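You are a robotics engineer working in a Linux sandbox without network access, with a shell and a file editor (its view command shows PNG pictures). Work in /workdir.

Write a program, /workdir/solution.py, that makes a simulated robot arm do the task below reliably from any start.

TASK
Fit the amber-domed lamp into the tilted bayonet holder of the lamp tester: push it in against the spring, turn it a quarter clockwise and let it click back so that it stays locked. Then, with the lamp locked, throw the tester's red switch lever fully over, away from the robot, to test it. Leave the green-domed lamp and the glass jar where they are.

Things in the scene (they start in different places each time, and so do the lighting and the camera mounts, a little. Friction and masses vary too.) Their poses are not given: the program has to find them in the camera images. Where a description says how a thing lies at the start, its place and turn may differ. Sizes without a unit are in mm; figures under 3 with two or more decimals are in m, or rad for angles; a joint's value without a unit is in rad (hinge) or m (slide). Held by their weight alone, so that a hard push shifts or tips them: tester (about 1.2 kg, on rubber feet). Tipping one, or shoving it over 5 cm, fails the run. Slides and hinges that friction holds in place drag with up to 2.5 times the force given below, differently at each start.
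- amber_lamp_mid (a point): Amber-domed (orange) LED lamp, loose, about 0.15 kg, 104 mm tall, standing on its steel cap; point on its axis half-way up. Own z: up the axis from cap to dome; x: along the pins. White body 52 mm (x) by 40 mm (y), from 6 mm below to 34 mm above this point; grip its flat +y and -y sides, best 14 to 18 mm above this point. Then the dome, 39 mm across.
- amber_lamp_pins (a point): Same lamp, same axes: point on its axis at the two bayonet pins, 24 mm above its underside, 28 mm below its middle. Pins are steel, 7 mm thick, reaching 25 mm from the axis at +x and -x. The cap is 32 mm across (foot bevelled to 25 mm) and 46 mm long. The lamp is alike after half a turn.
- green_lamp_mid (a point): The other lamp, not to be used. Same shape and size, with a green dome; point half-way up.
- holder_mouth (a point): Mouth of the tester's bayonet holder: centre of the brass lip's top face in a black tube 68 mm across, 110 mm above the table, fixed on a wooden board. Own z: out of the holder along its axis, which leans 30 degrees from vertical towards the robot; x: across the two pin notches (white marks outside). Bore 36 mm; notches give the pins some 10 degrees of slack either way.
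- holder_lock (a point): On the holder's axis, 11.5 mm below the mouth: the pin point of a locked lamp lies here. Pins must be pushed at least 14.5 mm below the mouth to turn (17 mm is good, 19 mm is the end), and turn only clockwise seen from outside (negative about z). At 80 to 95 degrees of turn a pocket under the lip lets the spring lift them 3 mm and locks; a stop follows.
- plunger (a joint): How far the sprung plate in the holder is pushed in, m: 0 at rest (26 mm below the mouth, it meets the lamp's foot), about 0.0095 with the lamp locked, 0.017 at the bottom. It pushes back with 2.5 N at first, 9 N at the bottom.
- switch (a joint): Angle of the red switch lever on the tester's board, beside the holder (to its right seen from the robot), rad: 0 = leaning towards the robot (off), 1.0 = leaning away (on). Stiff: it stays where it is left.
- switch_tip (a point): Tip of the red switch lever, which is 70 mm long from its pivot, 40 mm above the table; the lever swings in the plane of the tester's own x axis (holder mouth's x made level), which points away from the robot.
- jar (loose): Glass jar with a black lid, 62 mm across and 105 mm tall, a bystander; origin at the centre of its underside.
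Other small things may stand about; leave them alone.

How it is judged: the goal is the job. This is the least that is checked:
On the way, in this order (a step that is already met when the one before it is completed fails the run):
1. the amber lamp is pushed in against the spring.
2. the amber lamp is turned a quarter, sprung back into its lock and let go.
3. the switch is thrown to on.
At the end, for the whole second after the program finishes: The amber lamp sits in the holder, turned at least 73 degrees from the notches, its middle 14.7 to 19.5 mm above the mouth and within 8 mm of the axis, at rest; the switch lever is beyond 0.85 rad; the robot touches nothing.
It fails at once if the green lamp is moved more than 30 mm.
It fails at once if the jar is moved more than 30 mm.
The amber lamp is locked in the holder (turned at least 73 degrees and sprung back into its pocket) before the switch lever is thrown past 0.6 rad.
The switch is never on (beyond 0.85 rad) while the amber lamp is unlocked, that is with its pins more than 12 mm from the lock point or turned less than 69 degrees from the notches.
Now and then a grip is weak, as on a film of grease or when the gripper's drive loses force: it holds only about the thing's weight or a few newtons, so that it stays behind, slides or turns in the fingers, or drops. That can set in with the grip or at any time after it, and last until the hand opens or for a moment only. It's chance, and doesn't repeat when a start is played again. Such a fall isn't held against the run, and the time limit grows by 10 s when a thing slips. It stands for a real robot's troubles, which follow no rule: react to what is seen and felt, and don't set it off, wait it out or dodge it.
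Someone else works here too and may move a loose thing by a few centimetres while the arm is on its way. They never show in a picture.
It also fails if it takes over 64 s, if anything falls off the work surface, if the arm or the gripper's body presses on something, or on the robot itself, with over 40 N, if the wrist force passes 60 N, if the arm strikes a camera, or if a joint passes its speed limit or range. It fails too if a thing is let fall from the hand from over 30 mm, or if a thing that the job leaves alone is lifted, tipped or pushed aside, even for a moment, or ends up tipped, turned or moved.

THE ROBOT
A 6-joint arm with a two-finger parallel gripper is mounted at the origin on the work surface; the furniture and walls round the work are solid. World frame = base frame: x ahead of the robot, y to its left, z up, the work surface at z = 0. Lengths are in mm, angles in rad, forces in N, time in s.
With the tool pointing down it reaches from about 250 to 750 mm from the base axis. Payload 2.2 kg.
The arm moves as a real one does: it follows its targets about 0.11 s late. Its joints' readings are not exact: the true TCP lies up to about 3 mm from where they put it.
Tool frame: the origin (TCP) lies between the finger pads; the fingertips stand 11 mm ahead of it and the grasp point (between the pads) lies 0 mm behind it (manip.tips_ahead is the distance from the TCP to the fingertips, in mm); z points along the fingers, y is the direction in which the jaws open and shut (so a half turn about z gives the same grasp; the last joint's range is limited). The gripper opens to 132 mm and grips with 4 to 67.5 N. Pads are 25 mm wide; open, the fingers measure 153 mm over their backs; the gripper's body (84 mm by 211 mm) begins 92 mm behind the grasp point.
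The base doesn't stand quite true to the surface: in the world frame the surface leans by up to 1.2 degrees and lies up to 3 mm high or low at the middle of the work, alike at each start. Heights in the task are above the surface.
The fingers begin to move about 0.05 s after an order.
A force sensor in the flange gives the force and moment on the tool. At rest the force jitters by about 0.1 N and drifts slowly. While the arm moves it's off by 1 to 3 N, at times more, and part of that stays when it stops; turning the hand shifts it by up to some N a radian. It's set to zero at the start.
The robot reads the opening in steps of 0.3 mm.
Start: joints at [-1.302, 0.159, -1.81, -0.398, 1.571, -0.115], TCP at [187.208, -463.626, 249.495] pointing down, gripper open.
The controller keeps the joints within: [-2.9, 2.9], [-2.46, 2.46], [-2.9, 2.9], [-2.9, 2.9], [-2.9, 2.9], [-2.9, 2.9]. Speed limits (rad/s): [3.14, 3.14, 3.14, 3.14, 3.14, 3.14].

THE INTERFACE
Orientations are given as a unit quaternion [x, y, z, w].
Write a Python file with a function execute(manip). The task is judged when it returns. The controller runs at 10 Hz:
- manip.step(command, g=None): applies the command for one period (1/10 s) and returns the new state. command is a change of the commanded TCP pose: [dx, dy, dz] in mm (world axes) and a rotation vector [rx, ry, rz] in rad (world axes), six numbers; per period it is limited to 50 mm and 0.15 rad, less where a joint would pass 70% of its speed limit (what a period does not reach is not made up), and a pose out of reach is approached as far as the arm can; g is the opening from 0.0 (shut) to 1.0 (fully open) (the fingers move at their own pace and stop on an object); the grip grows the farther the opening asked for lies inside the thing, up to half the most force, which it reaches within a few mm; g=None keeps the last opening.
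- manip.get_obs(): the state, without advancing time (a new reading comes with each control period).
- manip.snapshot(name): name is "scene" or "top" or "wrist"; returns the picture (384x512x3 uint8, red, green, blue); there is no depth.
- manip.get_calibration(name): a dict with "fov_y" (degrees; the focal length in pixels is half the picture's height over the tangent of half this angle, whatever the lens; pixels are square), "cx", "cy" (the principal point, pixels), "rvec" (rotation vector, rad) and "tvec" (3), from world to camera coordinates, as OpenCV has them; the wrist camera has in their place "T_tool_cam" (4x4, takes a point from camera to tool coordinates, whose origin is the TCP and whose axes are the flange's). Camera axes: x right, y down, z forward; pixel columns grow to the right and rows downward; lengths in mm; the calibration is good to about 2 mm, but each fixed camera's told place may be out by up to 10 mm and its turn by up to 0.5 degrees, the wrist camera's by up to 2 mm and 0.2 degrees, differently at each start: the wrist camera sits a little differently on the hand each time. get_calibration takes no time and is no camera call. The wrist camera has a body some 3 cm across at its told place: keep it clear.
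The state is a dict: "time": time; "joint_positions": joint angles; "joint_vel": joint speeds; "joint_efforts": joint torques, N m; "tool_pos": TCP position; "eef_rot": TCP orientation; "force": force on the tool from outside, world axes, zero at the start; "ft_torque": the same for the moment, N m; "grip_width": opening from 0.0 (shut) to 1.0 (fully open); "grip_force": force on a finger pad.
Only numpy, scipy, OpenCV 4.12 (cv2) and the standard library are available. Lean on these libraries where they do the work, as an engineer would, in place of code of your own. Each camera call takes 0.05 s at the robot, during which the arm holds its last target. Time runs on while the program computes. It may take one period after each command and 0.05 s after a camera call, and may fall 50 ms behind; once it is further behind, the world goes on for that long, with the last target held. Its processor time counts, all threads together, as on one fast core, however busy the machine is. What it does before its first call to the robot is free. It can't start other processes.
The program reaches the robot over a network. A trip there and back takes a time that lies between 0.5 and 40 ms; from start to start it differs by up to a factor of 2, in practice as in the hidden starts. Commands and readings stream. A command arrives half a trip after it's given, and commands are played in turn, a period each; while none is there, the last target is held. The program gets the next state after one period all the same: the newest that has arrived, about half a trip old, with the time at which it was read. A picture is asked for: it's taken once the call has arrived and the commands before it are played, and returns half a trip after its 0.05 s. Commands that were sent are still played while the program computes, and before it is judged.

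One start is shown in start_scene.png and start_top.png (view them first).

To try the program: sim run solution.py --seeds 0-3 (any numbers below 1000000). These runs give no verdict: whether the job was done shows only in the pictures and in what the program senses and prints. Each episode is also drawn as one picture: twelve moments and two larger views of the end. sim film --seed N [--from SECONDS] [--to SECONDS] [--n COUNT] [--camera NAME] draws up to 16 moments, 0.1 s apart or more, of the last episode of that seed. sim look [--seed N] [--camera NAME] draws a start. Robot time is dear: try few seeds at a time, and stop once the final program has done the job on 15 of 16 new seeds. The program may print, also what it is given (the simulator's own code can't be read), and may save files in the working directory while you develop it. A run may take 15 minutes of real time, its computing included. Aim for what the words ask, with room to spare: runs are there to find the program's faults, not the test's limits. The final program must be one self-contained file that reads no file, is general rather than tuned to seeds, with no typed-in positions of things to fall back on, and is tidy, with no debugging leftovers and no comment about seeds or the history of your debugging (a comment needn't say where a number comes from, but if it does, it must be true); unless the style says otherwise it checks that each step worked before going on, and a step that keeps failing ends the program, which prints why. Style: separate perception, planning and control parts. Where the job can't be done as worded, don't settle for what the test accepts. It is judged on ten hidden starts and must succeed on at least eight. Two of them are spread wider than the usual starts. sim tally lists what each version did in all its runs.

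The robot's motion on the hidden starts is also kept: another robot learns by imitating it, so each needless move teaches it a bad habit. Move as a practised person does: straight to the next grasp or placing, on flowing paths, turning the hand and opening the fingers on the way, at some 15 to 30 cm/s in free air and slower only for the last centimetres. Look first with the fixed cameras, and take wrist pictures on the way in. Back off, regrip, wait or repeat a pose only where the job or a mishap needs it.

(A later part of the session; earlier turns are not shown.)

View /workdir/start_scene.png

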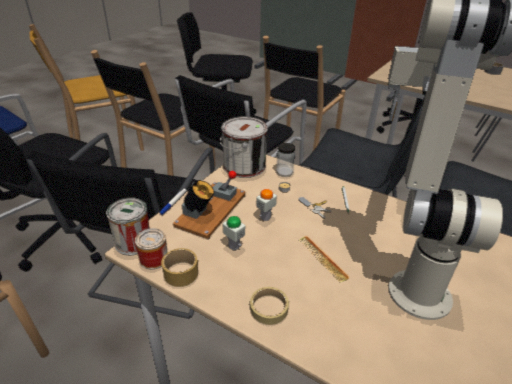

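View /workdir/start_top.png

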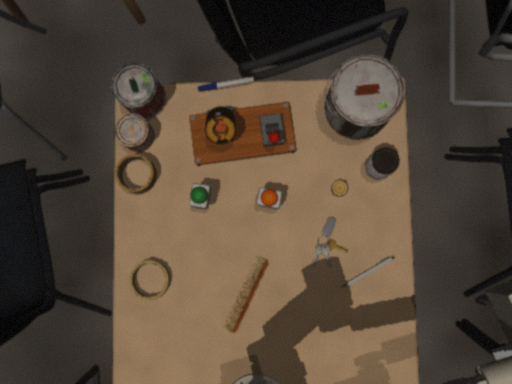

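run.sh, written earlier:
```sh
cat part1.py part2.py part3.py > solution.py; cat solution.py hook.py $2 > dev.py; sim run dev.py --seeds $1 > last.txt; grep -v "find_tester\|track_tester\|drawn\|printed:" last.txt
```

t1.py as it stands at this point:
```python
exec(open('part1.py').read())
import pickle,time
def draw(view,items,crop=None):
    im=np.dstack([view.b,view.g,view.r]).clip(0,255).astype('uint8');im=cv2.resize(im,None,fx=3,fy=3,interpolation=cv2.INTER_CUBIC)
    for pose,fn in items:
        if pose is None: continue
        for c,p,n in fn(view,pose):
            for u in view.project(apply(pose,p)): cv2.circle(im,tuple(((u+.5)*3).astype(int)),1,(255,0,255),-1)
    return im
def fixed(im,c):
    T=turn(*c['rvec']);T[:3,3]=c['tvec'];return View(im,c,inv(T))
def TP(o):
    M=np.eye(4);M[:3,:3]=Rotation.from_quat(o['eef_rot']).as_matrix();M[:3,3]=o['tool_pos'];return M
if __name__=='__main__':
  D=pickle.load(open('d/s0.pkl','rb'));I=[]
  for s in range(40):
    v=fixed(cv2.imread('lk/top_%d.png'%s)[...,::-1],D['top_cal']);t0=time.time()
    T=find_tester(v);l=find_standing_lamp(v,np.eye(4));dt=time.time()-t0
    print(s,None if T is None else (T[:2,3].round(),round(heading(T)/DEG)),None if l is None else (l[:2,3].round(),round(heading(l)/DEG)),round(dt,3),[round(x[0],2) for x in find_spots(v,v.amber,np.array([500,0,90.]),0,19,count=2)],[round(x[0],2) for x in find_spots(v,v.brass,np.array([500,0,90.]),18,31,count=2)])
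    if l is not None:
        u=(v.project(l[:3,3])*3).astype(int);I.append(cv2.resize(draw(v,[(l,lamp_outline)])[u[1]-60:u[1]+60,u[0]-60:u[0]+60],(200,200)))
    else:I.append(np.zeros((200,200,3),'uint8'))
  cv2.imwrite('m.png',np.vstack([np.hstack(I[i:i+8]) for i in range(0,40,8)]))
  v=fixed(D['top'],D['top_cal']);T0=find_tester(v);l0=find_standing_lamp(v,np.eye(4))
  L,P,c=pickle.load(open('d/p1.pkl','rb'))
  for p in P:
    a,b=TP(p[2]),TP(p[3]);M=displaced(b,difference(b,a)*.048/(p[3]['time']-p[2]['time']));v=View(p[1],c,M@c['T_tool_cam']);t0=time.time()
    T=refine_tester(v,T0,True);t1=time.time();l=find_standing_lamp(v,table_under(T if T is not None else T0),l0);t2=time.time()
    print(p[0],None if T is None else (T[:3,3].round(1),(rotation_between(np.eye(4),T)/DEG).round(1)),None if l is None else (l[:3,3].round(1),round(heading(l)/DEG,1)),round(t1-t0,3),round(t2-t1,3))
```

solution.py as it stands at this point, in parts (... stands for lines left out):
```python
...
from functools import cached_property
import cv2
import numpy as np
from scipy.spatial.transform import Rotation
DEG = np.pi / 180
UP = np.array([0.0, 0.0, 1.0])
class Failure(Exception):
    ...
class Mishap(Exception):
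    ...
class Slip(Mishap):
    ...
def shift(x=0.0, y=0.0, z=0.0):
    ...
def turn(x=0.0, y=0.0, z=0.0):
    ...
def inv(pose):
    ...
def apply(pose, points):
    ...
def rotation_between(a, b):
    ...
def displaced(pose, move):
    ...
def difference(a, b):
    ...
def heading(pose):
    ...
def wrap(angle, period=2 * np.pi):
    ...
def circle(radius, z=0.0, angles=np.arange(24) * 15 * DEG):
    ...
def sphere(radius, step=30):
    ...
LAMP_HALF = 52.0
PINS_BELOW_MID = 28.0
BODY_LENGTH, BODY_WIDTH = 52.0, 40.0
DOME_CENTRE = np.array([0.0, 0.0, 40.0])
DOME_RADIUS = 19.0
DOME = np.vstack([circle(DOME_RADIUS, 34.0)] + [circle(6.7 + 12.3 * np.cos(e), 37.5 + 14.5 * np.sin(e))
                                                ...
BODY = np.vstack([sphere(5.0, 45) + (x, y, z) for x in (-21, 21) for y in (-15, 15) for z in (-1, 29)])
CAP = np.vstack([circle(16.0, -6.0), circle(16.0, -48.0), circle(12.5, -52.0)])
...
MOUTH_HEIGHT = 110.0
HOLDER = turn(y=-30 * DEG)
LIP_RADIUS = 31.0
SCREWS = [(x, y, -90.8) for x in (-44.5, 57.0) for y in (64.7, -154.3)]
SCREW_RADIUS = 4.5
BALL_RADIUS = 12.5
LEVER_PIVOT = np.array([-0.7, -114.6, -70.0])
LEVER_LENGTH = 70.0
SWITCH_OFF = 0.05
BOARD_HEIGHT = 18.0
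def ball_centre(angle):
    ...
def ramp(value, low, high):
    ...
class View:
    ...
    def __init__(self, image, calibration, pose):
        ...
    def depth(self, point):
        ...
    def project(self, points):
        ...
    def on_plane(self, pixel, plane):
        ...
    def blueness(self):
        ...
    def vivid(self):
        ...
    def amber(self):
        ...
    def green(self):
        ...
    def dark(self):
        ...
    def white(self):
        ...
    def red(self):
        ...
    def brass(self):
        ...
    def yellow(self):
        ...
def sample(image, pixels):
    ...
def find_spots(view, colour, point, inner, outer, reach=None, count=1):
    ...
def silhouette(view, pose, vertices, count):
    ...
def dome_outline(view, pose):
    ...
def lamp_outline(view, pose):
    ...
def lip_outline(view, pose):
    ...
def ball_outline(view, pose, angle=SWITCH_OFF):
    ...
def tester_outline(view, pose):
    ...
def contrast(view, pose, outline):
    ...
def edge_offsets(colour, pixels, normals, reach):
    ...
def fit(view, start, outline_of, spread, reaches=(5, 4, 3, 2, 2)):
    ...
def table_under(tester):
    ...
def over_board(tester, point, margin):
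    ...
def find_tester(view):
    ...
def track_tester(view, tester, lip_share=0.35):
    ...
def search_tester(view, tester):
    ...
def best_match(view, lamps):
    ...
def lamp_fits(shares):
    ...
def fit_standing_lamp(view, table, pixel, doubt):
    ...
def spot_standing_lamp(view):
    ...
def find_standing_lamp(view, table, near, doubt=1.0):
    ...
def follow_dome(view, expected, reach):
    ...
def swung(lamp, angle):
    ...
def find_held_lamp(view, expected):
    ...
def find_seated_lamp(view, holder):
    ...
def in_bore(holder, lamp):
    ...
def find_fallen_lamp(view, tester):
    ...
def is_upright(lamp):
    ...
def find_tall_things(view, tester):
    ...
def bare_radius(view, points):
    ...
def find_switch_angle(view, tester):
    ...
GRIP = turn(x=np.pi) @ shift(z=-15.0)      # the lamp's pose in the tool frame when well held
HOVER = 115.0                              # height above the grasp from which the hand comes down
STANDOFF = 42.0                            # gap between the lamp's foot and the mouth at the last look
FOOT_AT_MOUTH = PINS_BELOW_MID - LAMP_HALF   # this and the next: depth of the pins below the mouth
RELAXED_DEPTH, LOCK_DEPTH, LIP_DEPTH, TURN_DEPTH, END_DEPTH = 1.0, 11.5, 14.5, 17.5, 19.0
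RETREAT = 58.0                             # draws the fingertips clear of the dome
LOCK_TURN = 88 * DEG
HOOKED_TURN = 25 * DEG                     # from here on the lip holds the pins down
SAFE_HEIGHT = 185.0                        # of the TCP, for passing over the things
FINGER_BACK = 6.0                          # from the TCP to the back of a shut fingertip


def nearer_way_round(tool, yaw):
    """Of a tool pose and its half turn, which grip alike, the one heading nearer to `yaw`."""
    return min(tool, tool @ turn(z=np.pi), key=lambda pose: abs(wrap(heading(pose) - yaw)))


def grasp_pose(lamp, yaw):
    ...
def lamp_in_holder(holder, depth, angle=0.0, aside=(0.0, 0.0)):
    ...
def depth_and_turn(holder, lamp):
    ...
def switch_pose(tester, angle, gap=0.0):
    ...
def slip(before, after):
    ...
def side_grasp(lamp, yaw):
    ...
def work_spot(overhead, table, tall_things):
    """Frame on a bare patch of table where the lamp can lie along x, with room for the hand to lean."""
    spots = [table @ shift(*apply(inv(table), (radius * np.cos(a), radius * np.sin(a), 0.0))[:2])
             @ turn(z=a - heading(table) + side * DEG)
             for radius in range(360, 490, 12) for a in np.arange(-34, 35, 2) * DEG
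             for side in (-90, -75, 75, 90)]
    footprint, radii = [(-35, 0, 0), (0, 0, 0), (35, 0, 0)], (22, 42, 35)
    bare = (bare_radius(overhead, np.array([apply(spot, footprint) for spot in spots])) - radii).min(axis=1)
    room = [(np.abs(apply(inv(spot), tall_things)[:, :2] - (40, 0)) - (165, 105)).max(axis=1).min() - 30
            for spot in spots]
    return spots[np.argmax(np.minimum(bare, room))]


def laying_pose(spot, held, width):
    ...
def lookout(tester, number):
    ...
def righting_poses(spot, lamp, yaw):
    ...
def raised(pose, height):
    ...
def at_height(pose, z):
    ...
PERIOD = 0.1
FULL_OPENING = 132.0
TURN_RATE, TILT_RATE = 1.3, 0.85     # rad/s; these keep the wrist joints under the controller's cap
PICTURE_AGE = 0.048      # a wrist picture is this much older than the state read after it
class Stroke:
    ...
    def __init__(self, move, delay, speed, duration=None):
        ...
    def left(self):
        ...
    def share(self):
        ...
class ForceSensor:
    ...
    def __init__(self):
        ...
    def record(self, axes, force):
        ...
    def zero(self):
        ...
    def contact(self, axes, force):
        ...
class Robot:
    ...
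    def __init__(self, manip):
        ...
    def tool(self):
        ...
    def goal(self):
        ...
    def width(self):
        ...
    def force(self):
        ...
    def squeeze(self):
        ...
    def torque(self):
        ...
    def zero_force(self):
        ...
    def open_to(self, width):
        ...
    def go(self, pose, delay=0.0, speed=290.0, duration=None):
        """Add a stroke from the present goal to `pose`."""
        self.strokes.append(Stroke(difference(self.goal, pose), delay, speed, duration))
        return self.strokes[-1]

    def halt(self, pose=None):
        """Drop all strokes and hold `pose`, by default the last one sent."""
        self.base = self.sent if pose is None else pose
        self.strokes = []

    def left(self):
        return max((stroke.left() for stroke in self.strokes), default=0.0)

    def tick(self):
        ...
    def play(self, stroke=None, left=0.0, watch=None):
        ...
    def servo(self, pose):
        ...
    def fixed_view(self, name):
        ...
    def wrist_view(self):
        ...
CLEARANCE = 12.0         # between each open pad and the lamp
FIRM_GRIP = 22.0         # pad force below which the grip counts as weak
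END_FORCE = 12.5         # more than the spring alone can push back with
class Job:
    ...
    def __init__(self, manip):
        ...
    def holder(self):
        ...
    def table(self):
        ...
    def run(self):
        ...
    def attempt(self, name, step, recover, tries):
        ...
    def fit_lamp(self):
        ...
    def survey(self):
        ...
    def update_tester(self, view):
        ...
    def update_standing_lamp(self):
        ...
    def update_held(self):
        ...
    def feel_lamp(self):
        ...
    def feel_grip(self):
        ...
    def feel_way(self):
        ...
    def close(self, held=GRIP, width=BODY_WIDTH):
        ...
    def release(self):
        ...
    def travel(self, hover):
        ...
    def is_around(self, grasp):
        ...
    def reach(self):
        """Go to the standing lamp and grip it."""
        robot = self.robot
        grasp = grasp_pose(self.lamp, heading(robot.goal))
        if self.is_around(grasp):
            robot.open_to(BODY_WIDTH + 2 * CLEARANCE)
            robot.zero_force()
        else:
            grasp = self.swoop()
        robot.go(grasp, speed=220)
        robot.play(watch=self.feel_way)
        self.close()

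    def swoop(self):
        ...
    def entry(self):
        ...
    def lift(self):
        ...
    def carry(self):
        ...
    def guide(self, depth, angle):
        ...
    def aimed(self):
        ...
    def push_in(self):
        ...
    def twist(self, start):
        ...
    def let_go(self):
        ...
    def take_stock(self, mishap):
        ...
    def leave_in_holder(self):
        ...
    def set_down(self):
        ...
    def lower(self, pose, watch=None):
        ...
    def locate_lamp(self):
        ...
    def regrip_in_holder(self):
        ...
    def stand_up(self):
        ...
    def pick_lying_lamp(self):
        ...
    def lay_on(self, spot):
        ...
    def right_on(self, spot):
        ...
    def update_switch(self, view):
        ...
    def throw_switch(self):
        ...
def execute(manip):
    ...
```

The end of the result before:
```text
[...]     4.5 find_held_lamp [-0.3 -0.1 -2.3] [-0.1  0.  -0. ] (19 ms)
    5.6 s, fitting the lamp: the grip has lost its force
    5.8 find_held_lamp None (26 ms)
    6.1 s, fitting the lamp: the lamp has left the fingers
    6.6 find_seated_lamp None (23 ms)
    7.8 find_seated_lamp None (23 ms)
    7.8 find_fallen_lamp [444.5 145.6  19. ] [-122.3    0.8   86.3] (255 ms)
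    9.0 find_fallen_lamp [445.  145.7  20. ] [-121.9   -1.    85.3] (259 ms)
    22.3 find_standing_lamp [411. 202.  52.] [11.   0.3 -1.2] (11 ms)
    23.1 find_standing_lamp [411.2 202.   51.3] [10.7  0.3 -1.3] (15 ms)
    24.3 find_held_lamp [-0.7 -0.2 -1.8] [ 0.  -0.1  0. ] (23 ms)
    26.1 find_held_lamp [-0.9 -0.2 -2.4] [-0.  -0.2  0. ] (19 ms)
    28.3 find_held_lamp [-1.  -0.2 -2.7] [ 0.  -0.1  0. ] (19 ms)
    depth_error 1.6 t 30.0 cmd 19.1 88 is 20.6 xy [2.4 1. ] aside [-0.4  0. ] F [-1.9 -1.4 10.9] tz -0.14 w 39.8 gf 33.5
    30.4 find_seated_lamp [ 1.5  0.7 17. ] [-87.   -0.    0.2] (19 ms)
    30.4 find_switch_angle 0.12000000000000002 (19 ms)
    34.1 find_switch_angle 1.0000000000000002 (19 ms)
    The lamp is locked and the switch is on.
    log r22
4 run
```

```bash
cd /workdir; sim film --seed 20 --from 12.5 --to 17.2 --n 12; sim film --seed 22 --from 14.5 --to 19 --n 12; python3 - <<'E'
import pickle,numpy as np
S=pickle.load(open('d/r24.pkl','rb'))['steps']
for c,g,o in S[::2]:
  if 14<o['time']<19:print(round(o['time'],2),o['tool_pos'].round(1),o['force'].round(1),round(o['grip_width']*132,1),round(o['grip_force'],1),o['joint_positions'].round(2),np.abs(o['joint_vel']).max().round(2))
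E
ls -t pics | head -3
```

```text
picture: /workdir/pics/part_3_20.png
picture: /workdir/pics/part_4_22.png
14.18 [ 388.  -208.   183.4] [ 4.1  0.6 -0.5] 39.8 33.6 [-0.61  0.11 -2.14 -0.67  1.56 -1.53] 1.66
14.38 [ 385.9 -244.8  183.5] [ 4.3  0.2 -2.2] 39.8 33.6 [-0.68  0.15 -2.09 -0.67  1.56 -1.81] 1.05
14.57 [ 386.  -263.2  177.3] [ 4.6  1.9 -1.9] 39.8 33.6 [-0.71  0.18 -2.08 -0.7   1.56 -1.94] 0.34
14.78 [ 388.1 -267.2  151.6] [ 4.2  1.5 -0.3] 39.8 33.6 [-0.72  0.24 -2.12 -0.81  1.56 -1.96] 0.73
14.97 [ 387.8 -266.9  108.9] [ 4.   1.8 -1.4] 39.8 33.6 [-0.72  0.35 -2.18 -0.97  1.56 -1.96] 0.79
15.18 [ 387.  -266.3   74.6] [ 6.3  2.4 -2.9] 39.8 33.6 [-0.72  0.44 -2.21 -1.1   1.56 -1.96] 0.44
15.38 [ 386.8 -267.1   61.8] [ 4.6  1.8 -1.3] 39.8 33.6 [-0.72  0.48 -2.22 -1.15  1.56 -1.96] 0.13
15.57 [ 385.9 -269.7   56.5] [ 4.2  0.9 -1. ] 39.8 33.6 [-0.72  0.5  -2.23 -1.17  1.56 -1.96] 0.11
15.78 [ 385.  -270.4   49.8] [ 5.3  1.3 -1.2] 39.8 33.6 [-0.73  0.52 -2.23 -1.2   1.56 -1.97] 0.11
15.97 [ 384.7 -270.5   44.2] [ 4.5  0.6 -1.8] 39.8 33.6 [-0.73  0.54 -2.23 -1.22  1.56 -1.97] 0.05
16.18 [ 384.9 -270.7   43.6] [4.9 1.1 0.2] 58.6 0.0 [-0.73  0.54 -2.23 -1.22  1.56 -1.97] 0.0
16.38 [ 384.8 -270.7   43.4] [6.6 1.  1.4] 64.0 0.0 [-0.73  0.54 -2.23 -1.22  1.56 -1.97] 0.16
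16.57 [ 382.1 -267.7   38.7] [4.7 2.6 0.8] 64.0 0.0 [-0.76  0.54 -2.22 -1.16  1.63 -2.01] 0.5
16.77 [ 382.  -268.4   38.2] [4.5 2.8 1.6] 64.0 0.0 [-0.83  0.54 -2.16 -1.03  1.75 -2.08] 0.81
16.98 [ 383.  -271.    41.9] [4.7 0.4 0.3] 64.0 0.0 [-0.9   0.54 -2.09 -0.85  1.88 -2.18] 0.93
17.18 [ 382.7 -271.9   41.9] [5.2 2.  1.6] 64.0 0.0 [-0.97  0.57 -2.   -0.66  2.   -2.28] 1.03
17.38 [ 382.4 -273.3   41.6] [5.4 2.3 0.2] 64.0 0.0 [-1.02  0.62 -1.9  -0.46  2.09 -2.38] 0.8
17.57 [ 382.2 -274.1   41.3] [4.7 2.3 0.8] 64.0 0.0 [-1.04  0.65 -1.84 -0.35  2.13 -2.44] 0.27
17.77 [ 382.9 -274.2   41.8] [5.4 1.6 1.9] 42.5 0.0 [-1.04  0.65 -1.83 -0.33  2.14 -2.45] 0.02
17.98 [ 383.  -274.3   41.9] [5.1 2.6 0. ] 39.8 33.6 [-1.04  0.65 -1.83 -0.33  2.14 -2.45] 0.02
18.18 [ 382.2 -272.7   46.4] [ 3.6  2.3 -0.2] 39.8 4.7 [-1.04  0.64 -1.82 -0.31  2.14 -2.45] 0.26
18.38 [ 382.9 -273.8   74.5] [ 6.1  2.9 -0.6] 38.6 3.7 [-1.04  0.59 -1.8  -0.23  2.14 -2.45] 0.39
18.57 [ 383.8 -278.7  103.1] [6.2 2.3 6.1] 32.0 0.0 [-1.04  0.52 -1.79 -0.2   2.12 -2.43] 0.17
18.77 [ 383.2 -274.4   92.8] [5.5 1.9 1.3] 53.6 0.0 [-1.04  0.54 -1.79 -0.2   2.13 -2.44] 0.1
part_4_22.png
part_3_20.png
film_29_23.png
```

View /workdir/pics/part_3_20.png

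View /workdir/pics/part_4_22.png

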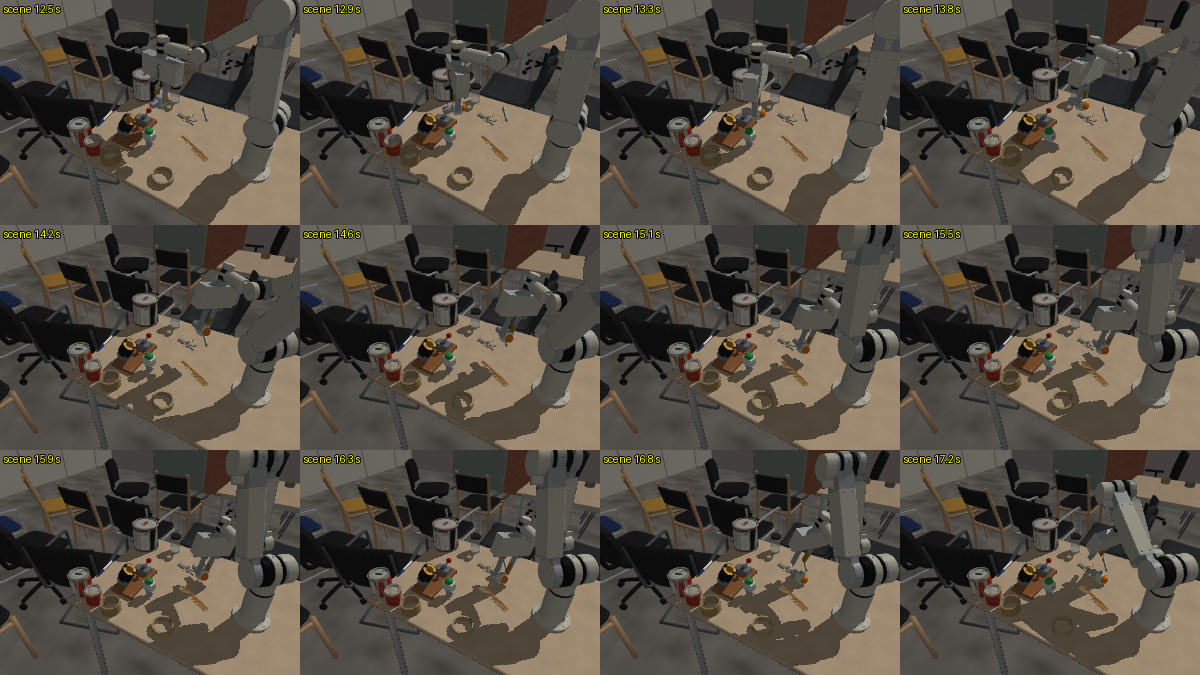

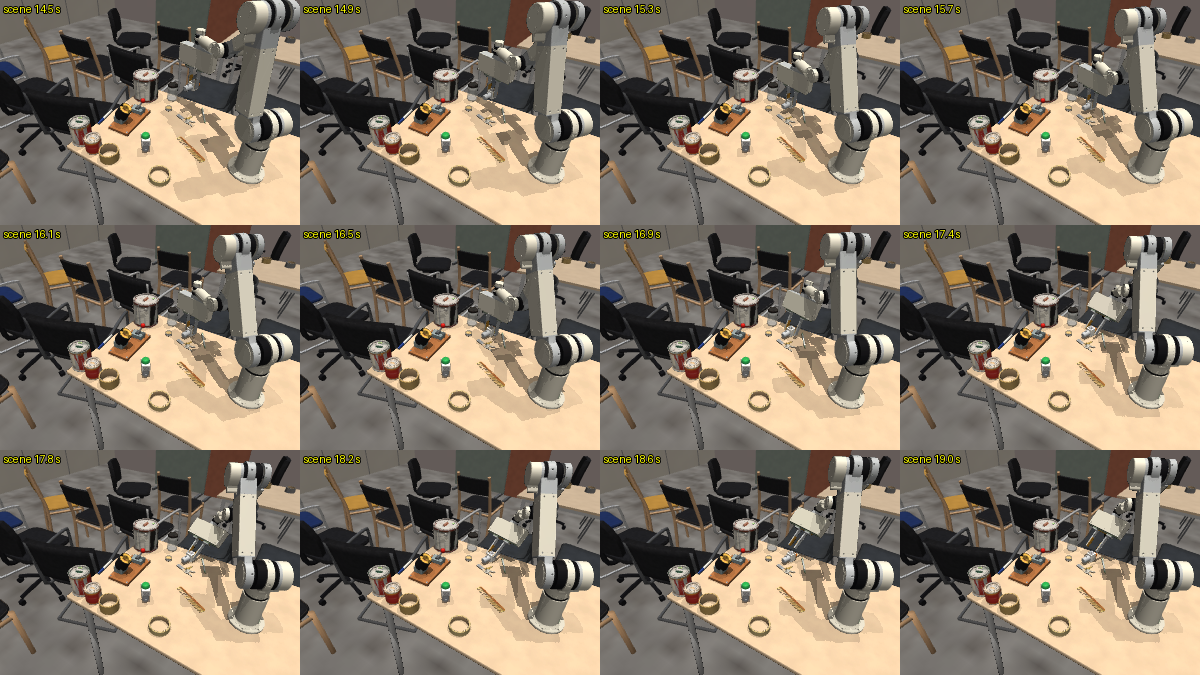

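```bash
cd /workdir; python3 - <<'E'
def rep(s,a,b):
    assert s.count(a)==1,(a,s.count(a));return s.replace(a,b)
def cut(s,a,b,new):
    i=s.index(a);j=s.index(b,i);return s[:i]+new+s[j:]
s=open('part2.py').read()
s=cut(s,'        """Add a stroke from the present goal',"    def halt",'''        """Add a stroke from the present goal to `pose`."""
        start = self.goal
        yaw = unwrapped_heading(pose) - unwrapped_heading(start)
        if abs(yaw) < 2.4:
            self.strokes.append(Stroke(difference(start, pose), delay, speed, duration))
            return self.strokes[-1]
        # The shortest rotation might take the last joint through its limit, so the turn is spelt out.
        stroke = Stroke(np.r_[pose[:3, 3] - start[:3, 3], UP * yaw], delay, speed, duration)
        self.strokes.append(stroke)
        self.strokes.append(Stroke(difference(self.goal, pose), delay, speed, stroke.duration))
        return stroke

''')
s=rep(s,'''def nearer_way_round(''','''def unwrapped_heading(tool):
    """The tool's heading, counted so that it jumps only where the camera would face the robot's base."""
    bearing = np.arctan2(tool[1, 3], tool[0, 3])
    return bearing + wrap(heading(tool) - bearing)


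def nearer_way_round(''')
s=rep(s,"np.arange(-34, 35, 2)","np.arange(-28, 29, 2)")
open('part2.py','w').write(s)
s=open('part3.py').read()
s=rep(s,'''        robot.play(watch=self.feel_way)
        self.close()
''','''        robot.play(watch=self.feel_way)
        self.close()
        self.held = inv(robot.tool) @ self.lamp @ inv(grasp_pose(self.lamp, heading(grasp)) @ GRIP) @ grasp @ GRIP
''') if 0 else s
s=rep(s,'''        robot.play(watch=self.feel_way)
        self.close()
''','''        robot.play(watch=self.feel_way)
        self.close()
        self.held = inv(robot.tool) @ grasp @ GRIP
''')
open('part3.py','w').write(s)
E
cat part1.py part2.py part3.py > solution.py
cat > t9.py <<'E'
src=open('solution.py').read().replace("return spots[np.argmax(np.minimum(bare, room))]","k=np.argmax(np.minimum(bare, room));return spots[k][:2,3].round(),round(heading(spots[k])/DEG),round(bare[k]),round(room[k])")
exec(src);import pickle
D=pickle.load(open('d/s0.pkl','rb'));c=D['top_cal'];T=turn(*c['rvec']);T[:3,3]=c['tvec']
for s in range(40):
    v=View(cv2.imread('lk/top_%d.png'%s)[...,::-1],c,inv(T));t=find_tester(v);print(s,round(heading(t)/DEG),spot_standing_lamp(v) is not None,work_spot(v,table_under(t),find_tall_things(v,t)))
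E
python3 t9.py;  bash run.sh 20-20 tamper.py
```

```text
0 -11 True (array([424., 225.]), 118, 24, 35)
1 12 True (array([395., 144.]), 95, 27, 19)
2 -8 True (array([369., 106.]), 91, 28, 28)
3 3 True (array([445., 180.]), 97, 46, 50)
4 -7 True (array([399., 195.]), 101, 40, 48)
5 -4 True (array([406., -43.]), -96, 16, 17)
6 -4 True (array([338., 123.]), 95, 23, 20)
7 -5 True (array([439., 195.]), 114, 39, 41)
8 8 True (array([368., -52.]), -83, -1, 0)
9 6 True (array([467., -33.]), -79, 38, 22)
10 -6 True (array([411., 133.]), 108, 55, 55)
11 -11 True (array([334., 135.]), 97, 12, 10)
12 -9 True (array([334., 135.]), 112, 16, 26)
13 -6 True (array([338., 123.]), 110, 4, 30)
14 13 True (array([419., -29.]), -79, 46, 28)
15 -10 True (array([392., -55.]), -83, 14, 7)
16 -3 True (array([346.,  99.]), 106, 31, 71)
17 -2 True (array([392., -55.]), -98, 4, -2)
18 -9 True (array([416., -58.]), -98, 18, 23)
19 -9 True (array([419., -29.]), -94, 26, 29)
20 2 True (array([406., -43.]), -81, 3, -6)
21 -11 True (array([406., -43.]), -96, 8, 14)
22 3 True (array([380., -53.]), -83, 9, 28)
23 -10 True (array([424., 225.]), 103, 6, 42)
24 0 True (array([342., 111.]), 108, 17, 18)
25 -4 True (array([414.,  73.]), 100, -12, 14)
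26 6 True (array([440., -62.]), -98, 15, 14)
27 -5 True (array([445., 180.]), 97, 44, 36)
28 -9 True (array([372., 135.]), 110, 36, 43)
29 -6 True (array([354., 115.]), 93, 35, 32)
30 3 True (array([406., -43.]), -96, 9, 15)
31 -1 True (array([388., 126.]), 93, 41, 49)
32 -4 True (array([382., -40.]), -81, 7, 8)
33 -6 True (array([401., 162.]), 97, 37, 54)
34 5 True (array([431., -30.]), -94, 26, 31)
35 10 True (array([382., -40.]), -81, 6, 4)
36 -2 True (array([399., 130.]), 93, 47, 57)
37 4 True (array([431., 210.]), 101, 37, 47)
38 3 True (array([392., -55.]), -98, 19, 12)
39 -3 True (array([442., -46.]), -96, 36, 27)
seed 20: ran (36.04 s, 0.68 s of it while the program computed)
  peaks (forces smoothed over 0.04 s; joint_speed as a share of its limit): {'wrist_N': 13.42, 'joint_speed': 0.55}; upsets: ['amber_lamp was moved 26 mm at 1.3 s']
    1.6 find_standing_lamp [443.2 -82.2  53.3] [89.4  0.   0. ] (15 ms)
    2.3 find_standing_lamp [441.4 -85.5  53.1] [89.4  0.   0. ] (16 ms)
    3.6 find_held_lamp [1.2 0.  0.6] [ 0.  -1.2 -0.2] (18 ms)
    4.7 s, fitting the lamp: the grip has lost its force
    4.9 find_held_lamp None (7 ms)
    5.3 find_seated_lamp None (4 ms)
    6.8 find_seated_lamp None (4 ms)
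    6.8 find_fallen_lamp [ 469.4 -114.8   30.3] [-70.5  88.   -7.2] (251 ms)
    8.5 find_fallen_lamp [ 469.1 -113.7   29.2] [-78.7  86.6 -15.7] (311 ms)
    20.9 find_standing_lamp [378.2 -69.   56.8] [94.6  1.3  0.2] (11 ms)
    21.7 find_standing_lamp [377.3 -69.1  56.3] [94.6  1.3  0.2] (15 ms)
    22.9 s, fitting the lamp: the grip has lost its force
    23.1 find_held_lamp [ -1.2   0.1 -20. ] [ 0.  -0.1 -0.1] (25 ms)
    23.4 find_seated_lamp None (0 ms)
    23.4 find_standing_lamp [373.4 -69.   55.9] [94.9  1.3  0.2] (16 ms)
    24.3 find_held_lamp [-1.7  0.  -1.6] [ 0.  -0.2  0.1] (19 ms)
    26.6 find_held_lamp [-1.7 -0.  -1.5] [ 0.1 -0.1  0.1] (22 ms)
    28.7 find_held_lamp [-1.8 -0.1 -1.7] [ 0.2 -0.2  0.1] (23 ms)
    depth_error 0.7 t 30.4 cmd 18.2 88 is 19.4 xy [ 3.  -0.2] aside [-0.2  0. ] F [-0.1  0.1  9.1] tz -0.03 w 39.8 gf 33.6
    30.8 find_seated_lamp [ 2.   0.1 16.6] [-87.5  -0.1   0.1] (16 ms)
    30.8 find_switch_angle 1.3877787807814457e-17 (15 ms)
    34.7 find_switch_angle 1.0000000000000002 (19 ms)
    The lamp is locked and the switch is on.
    log r25
1 run
```

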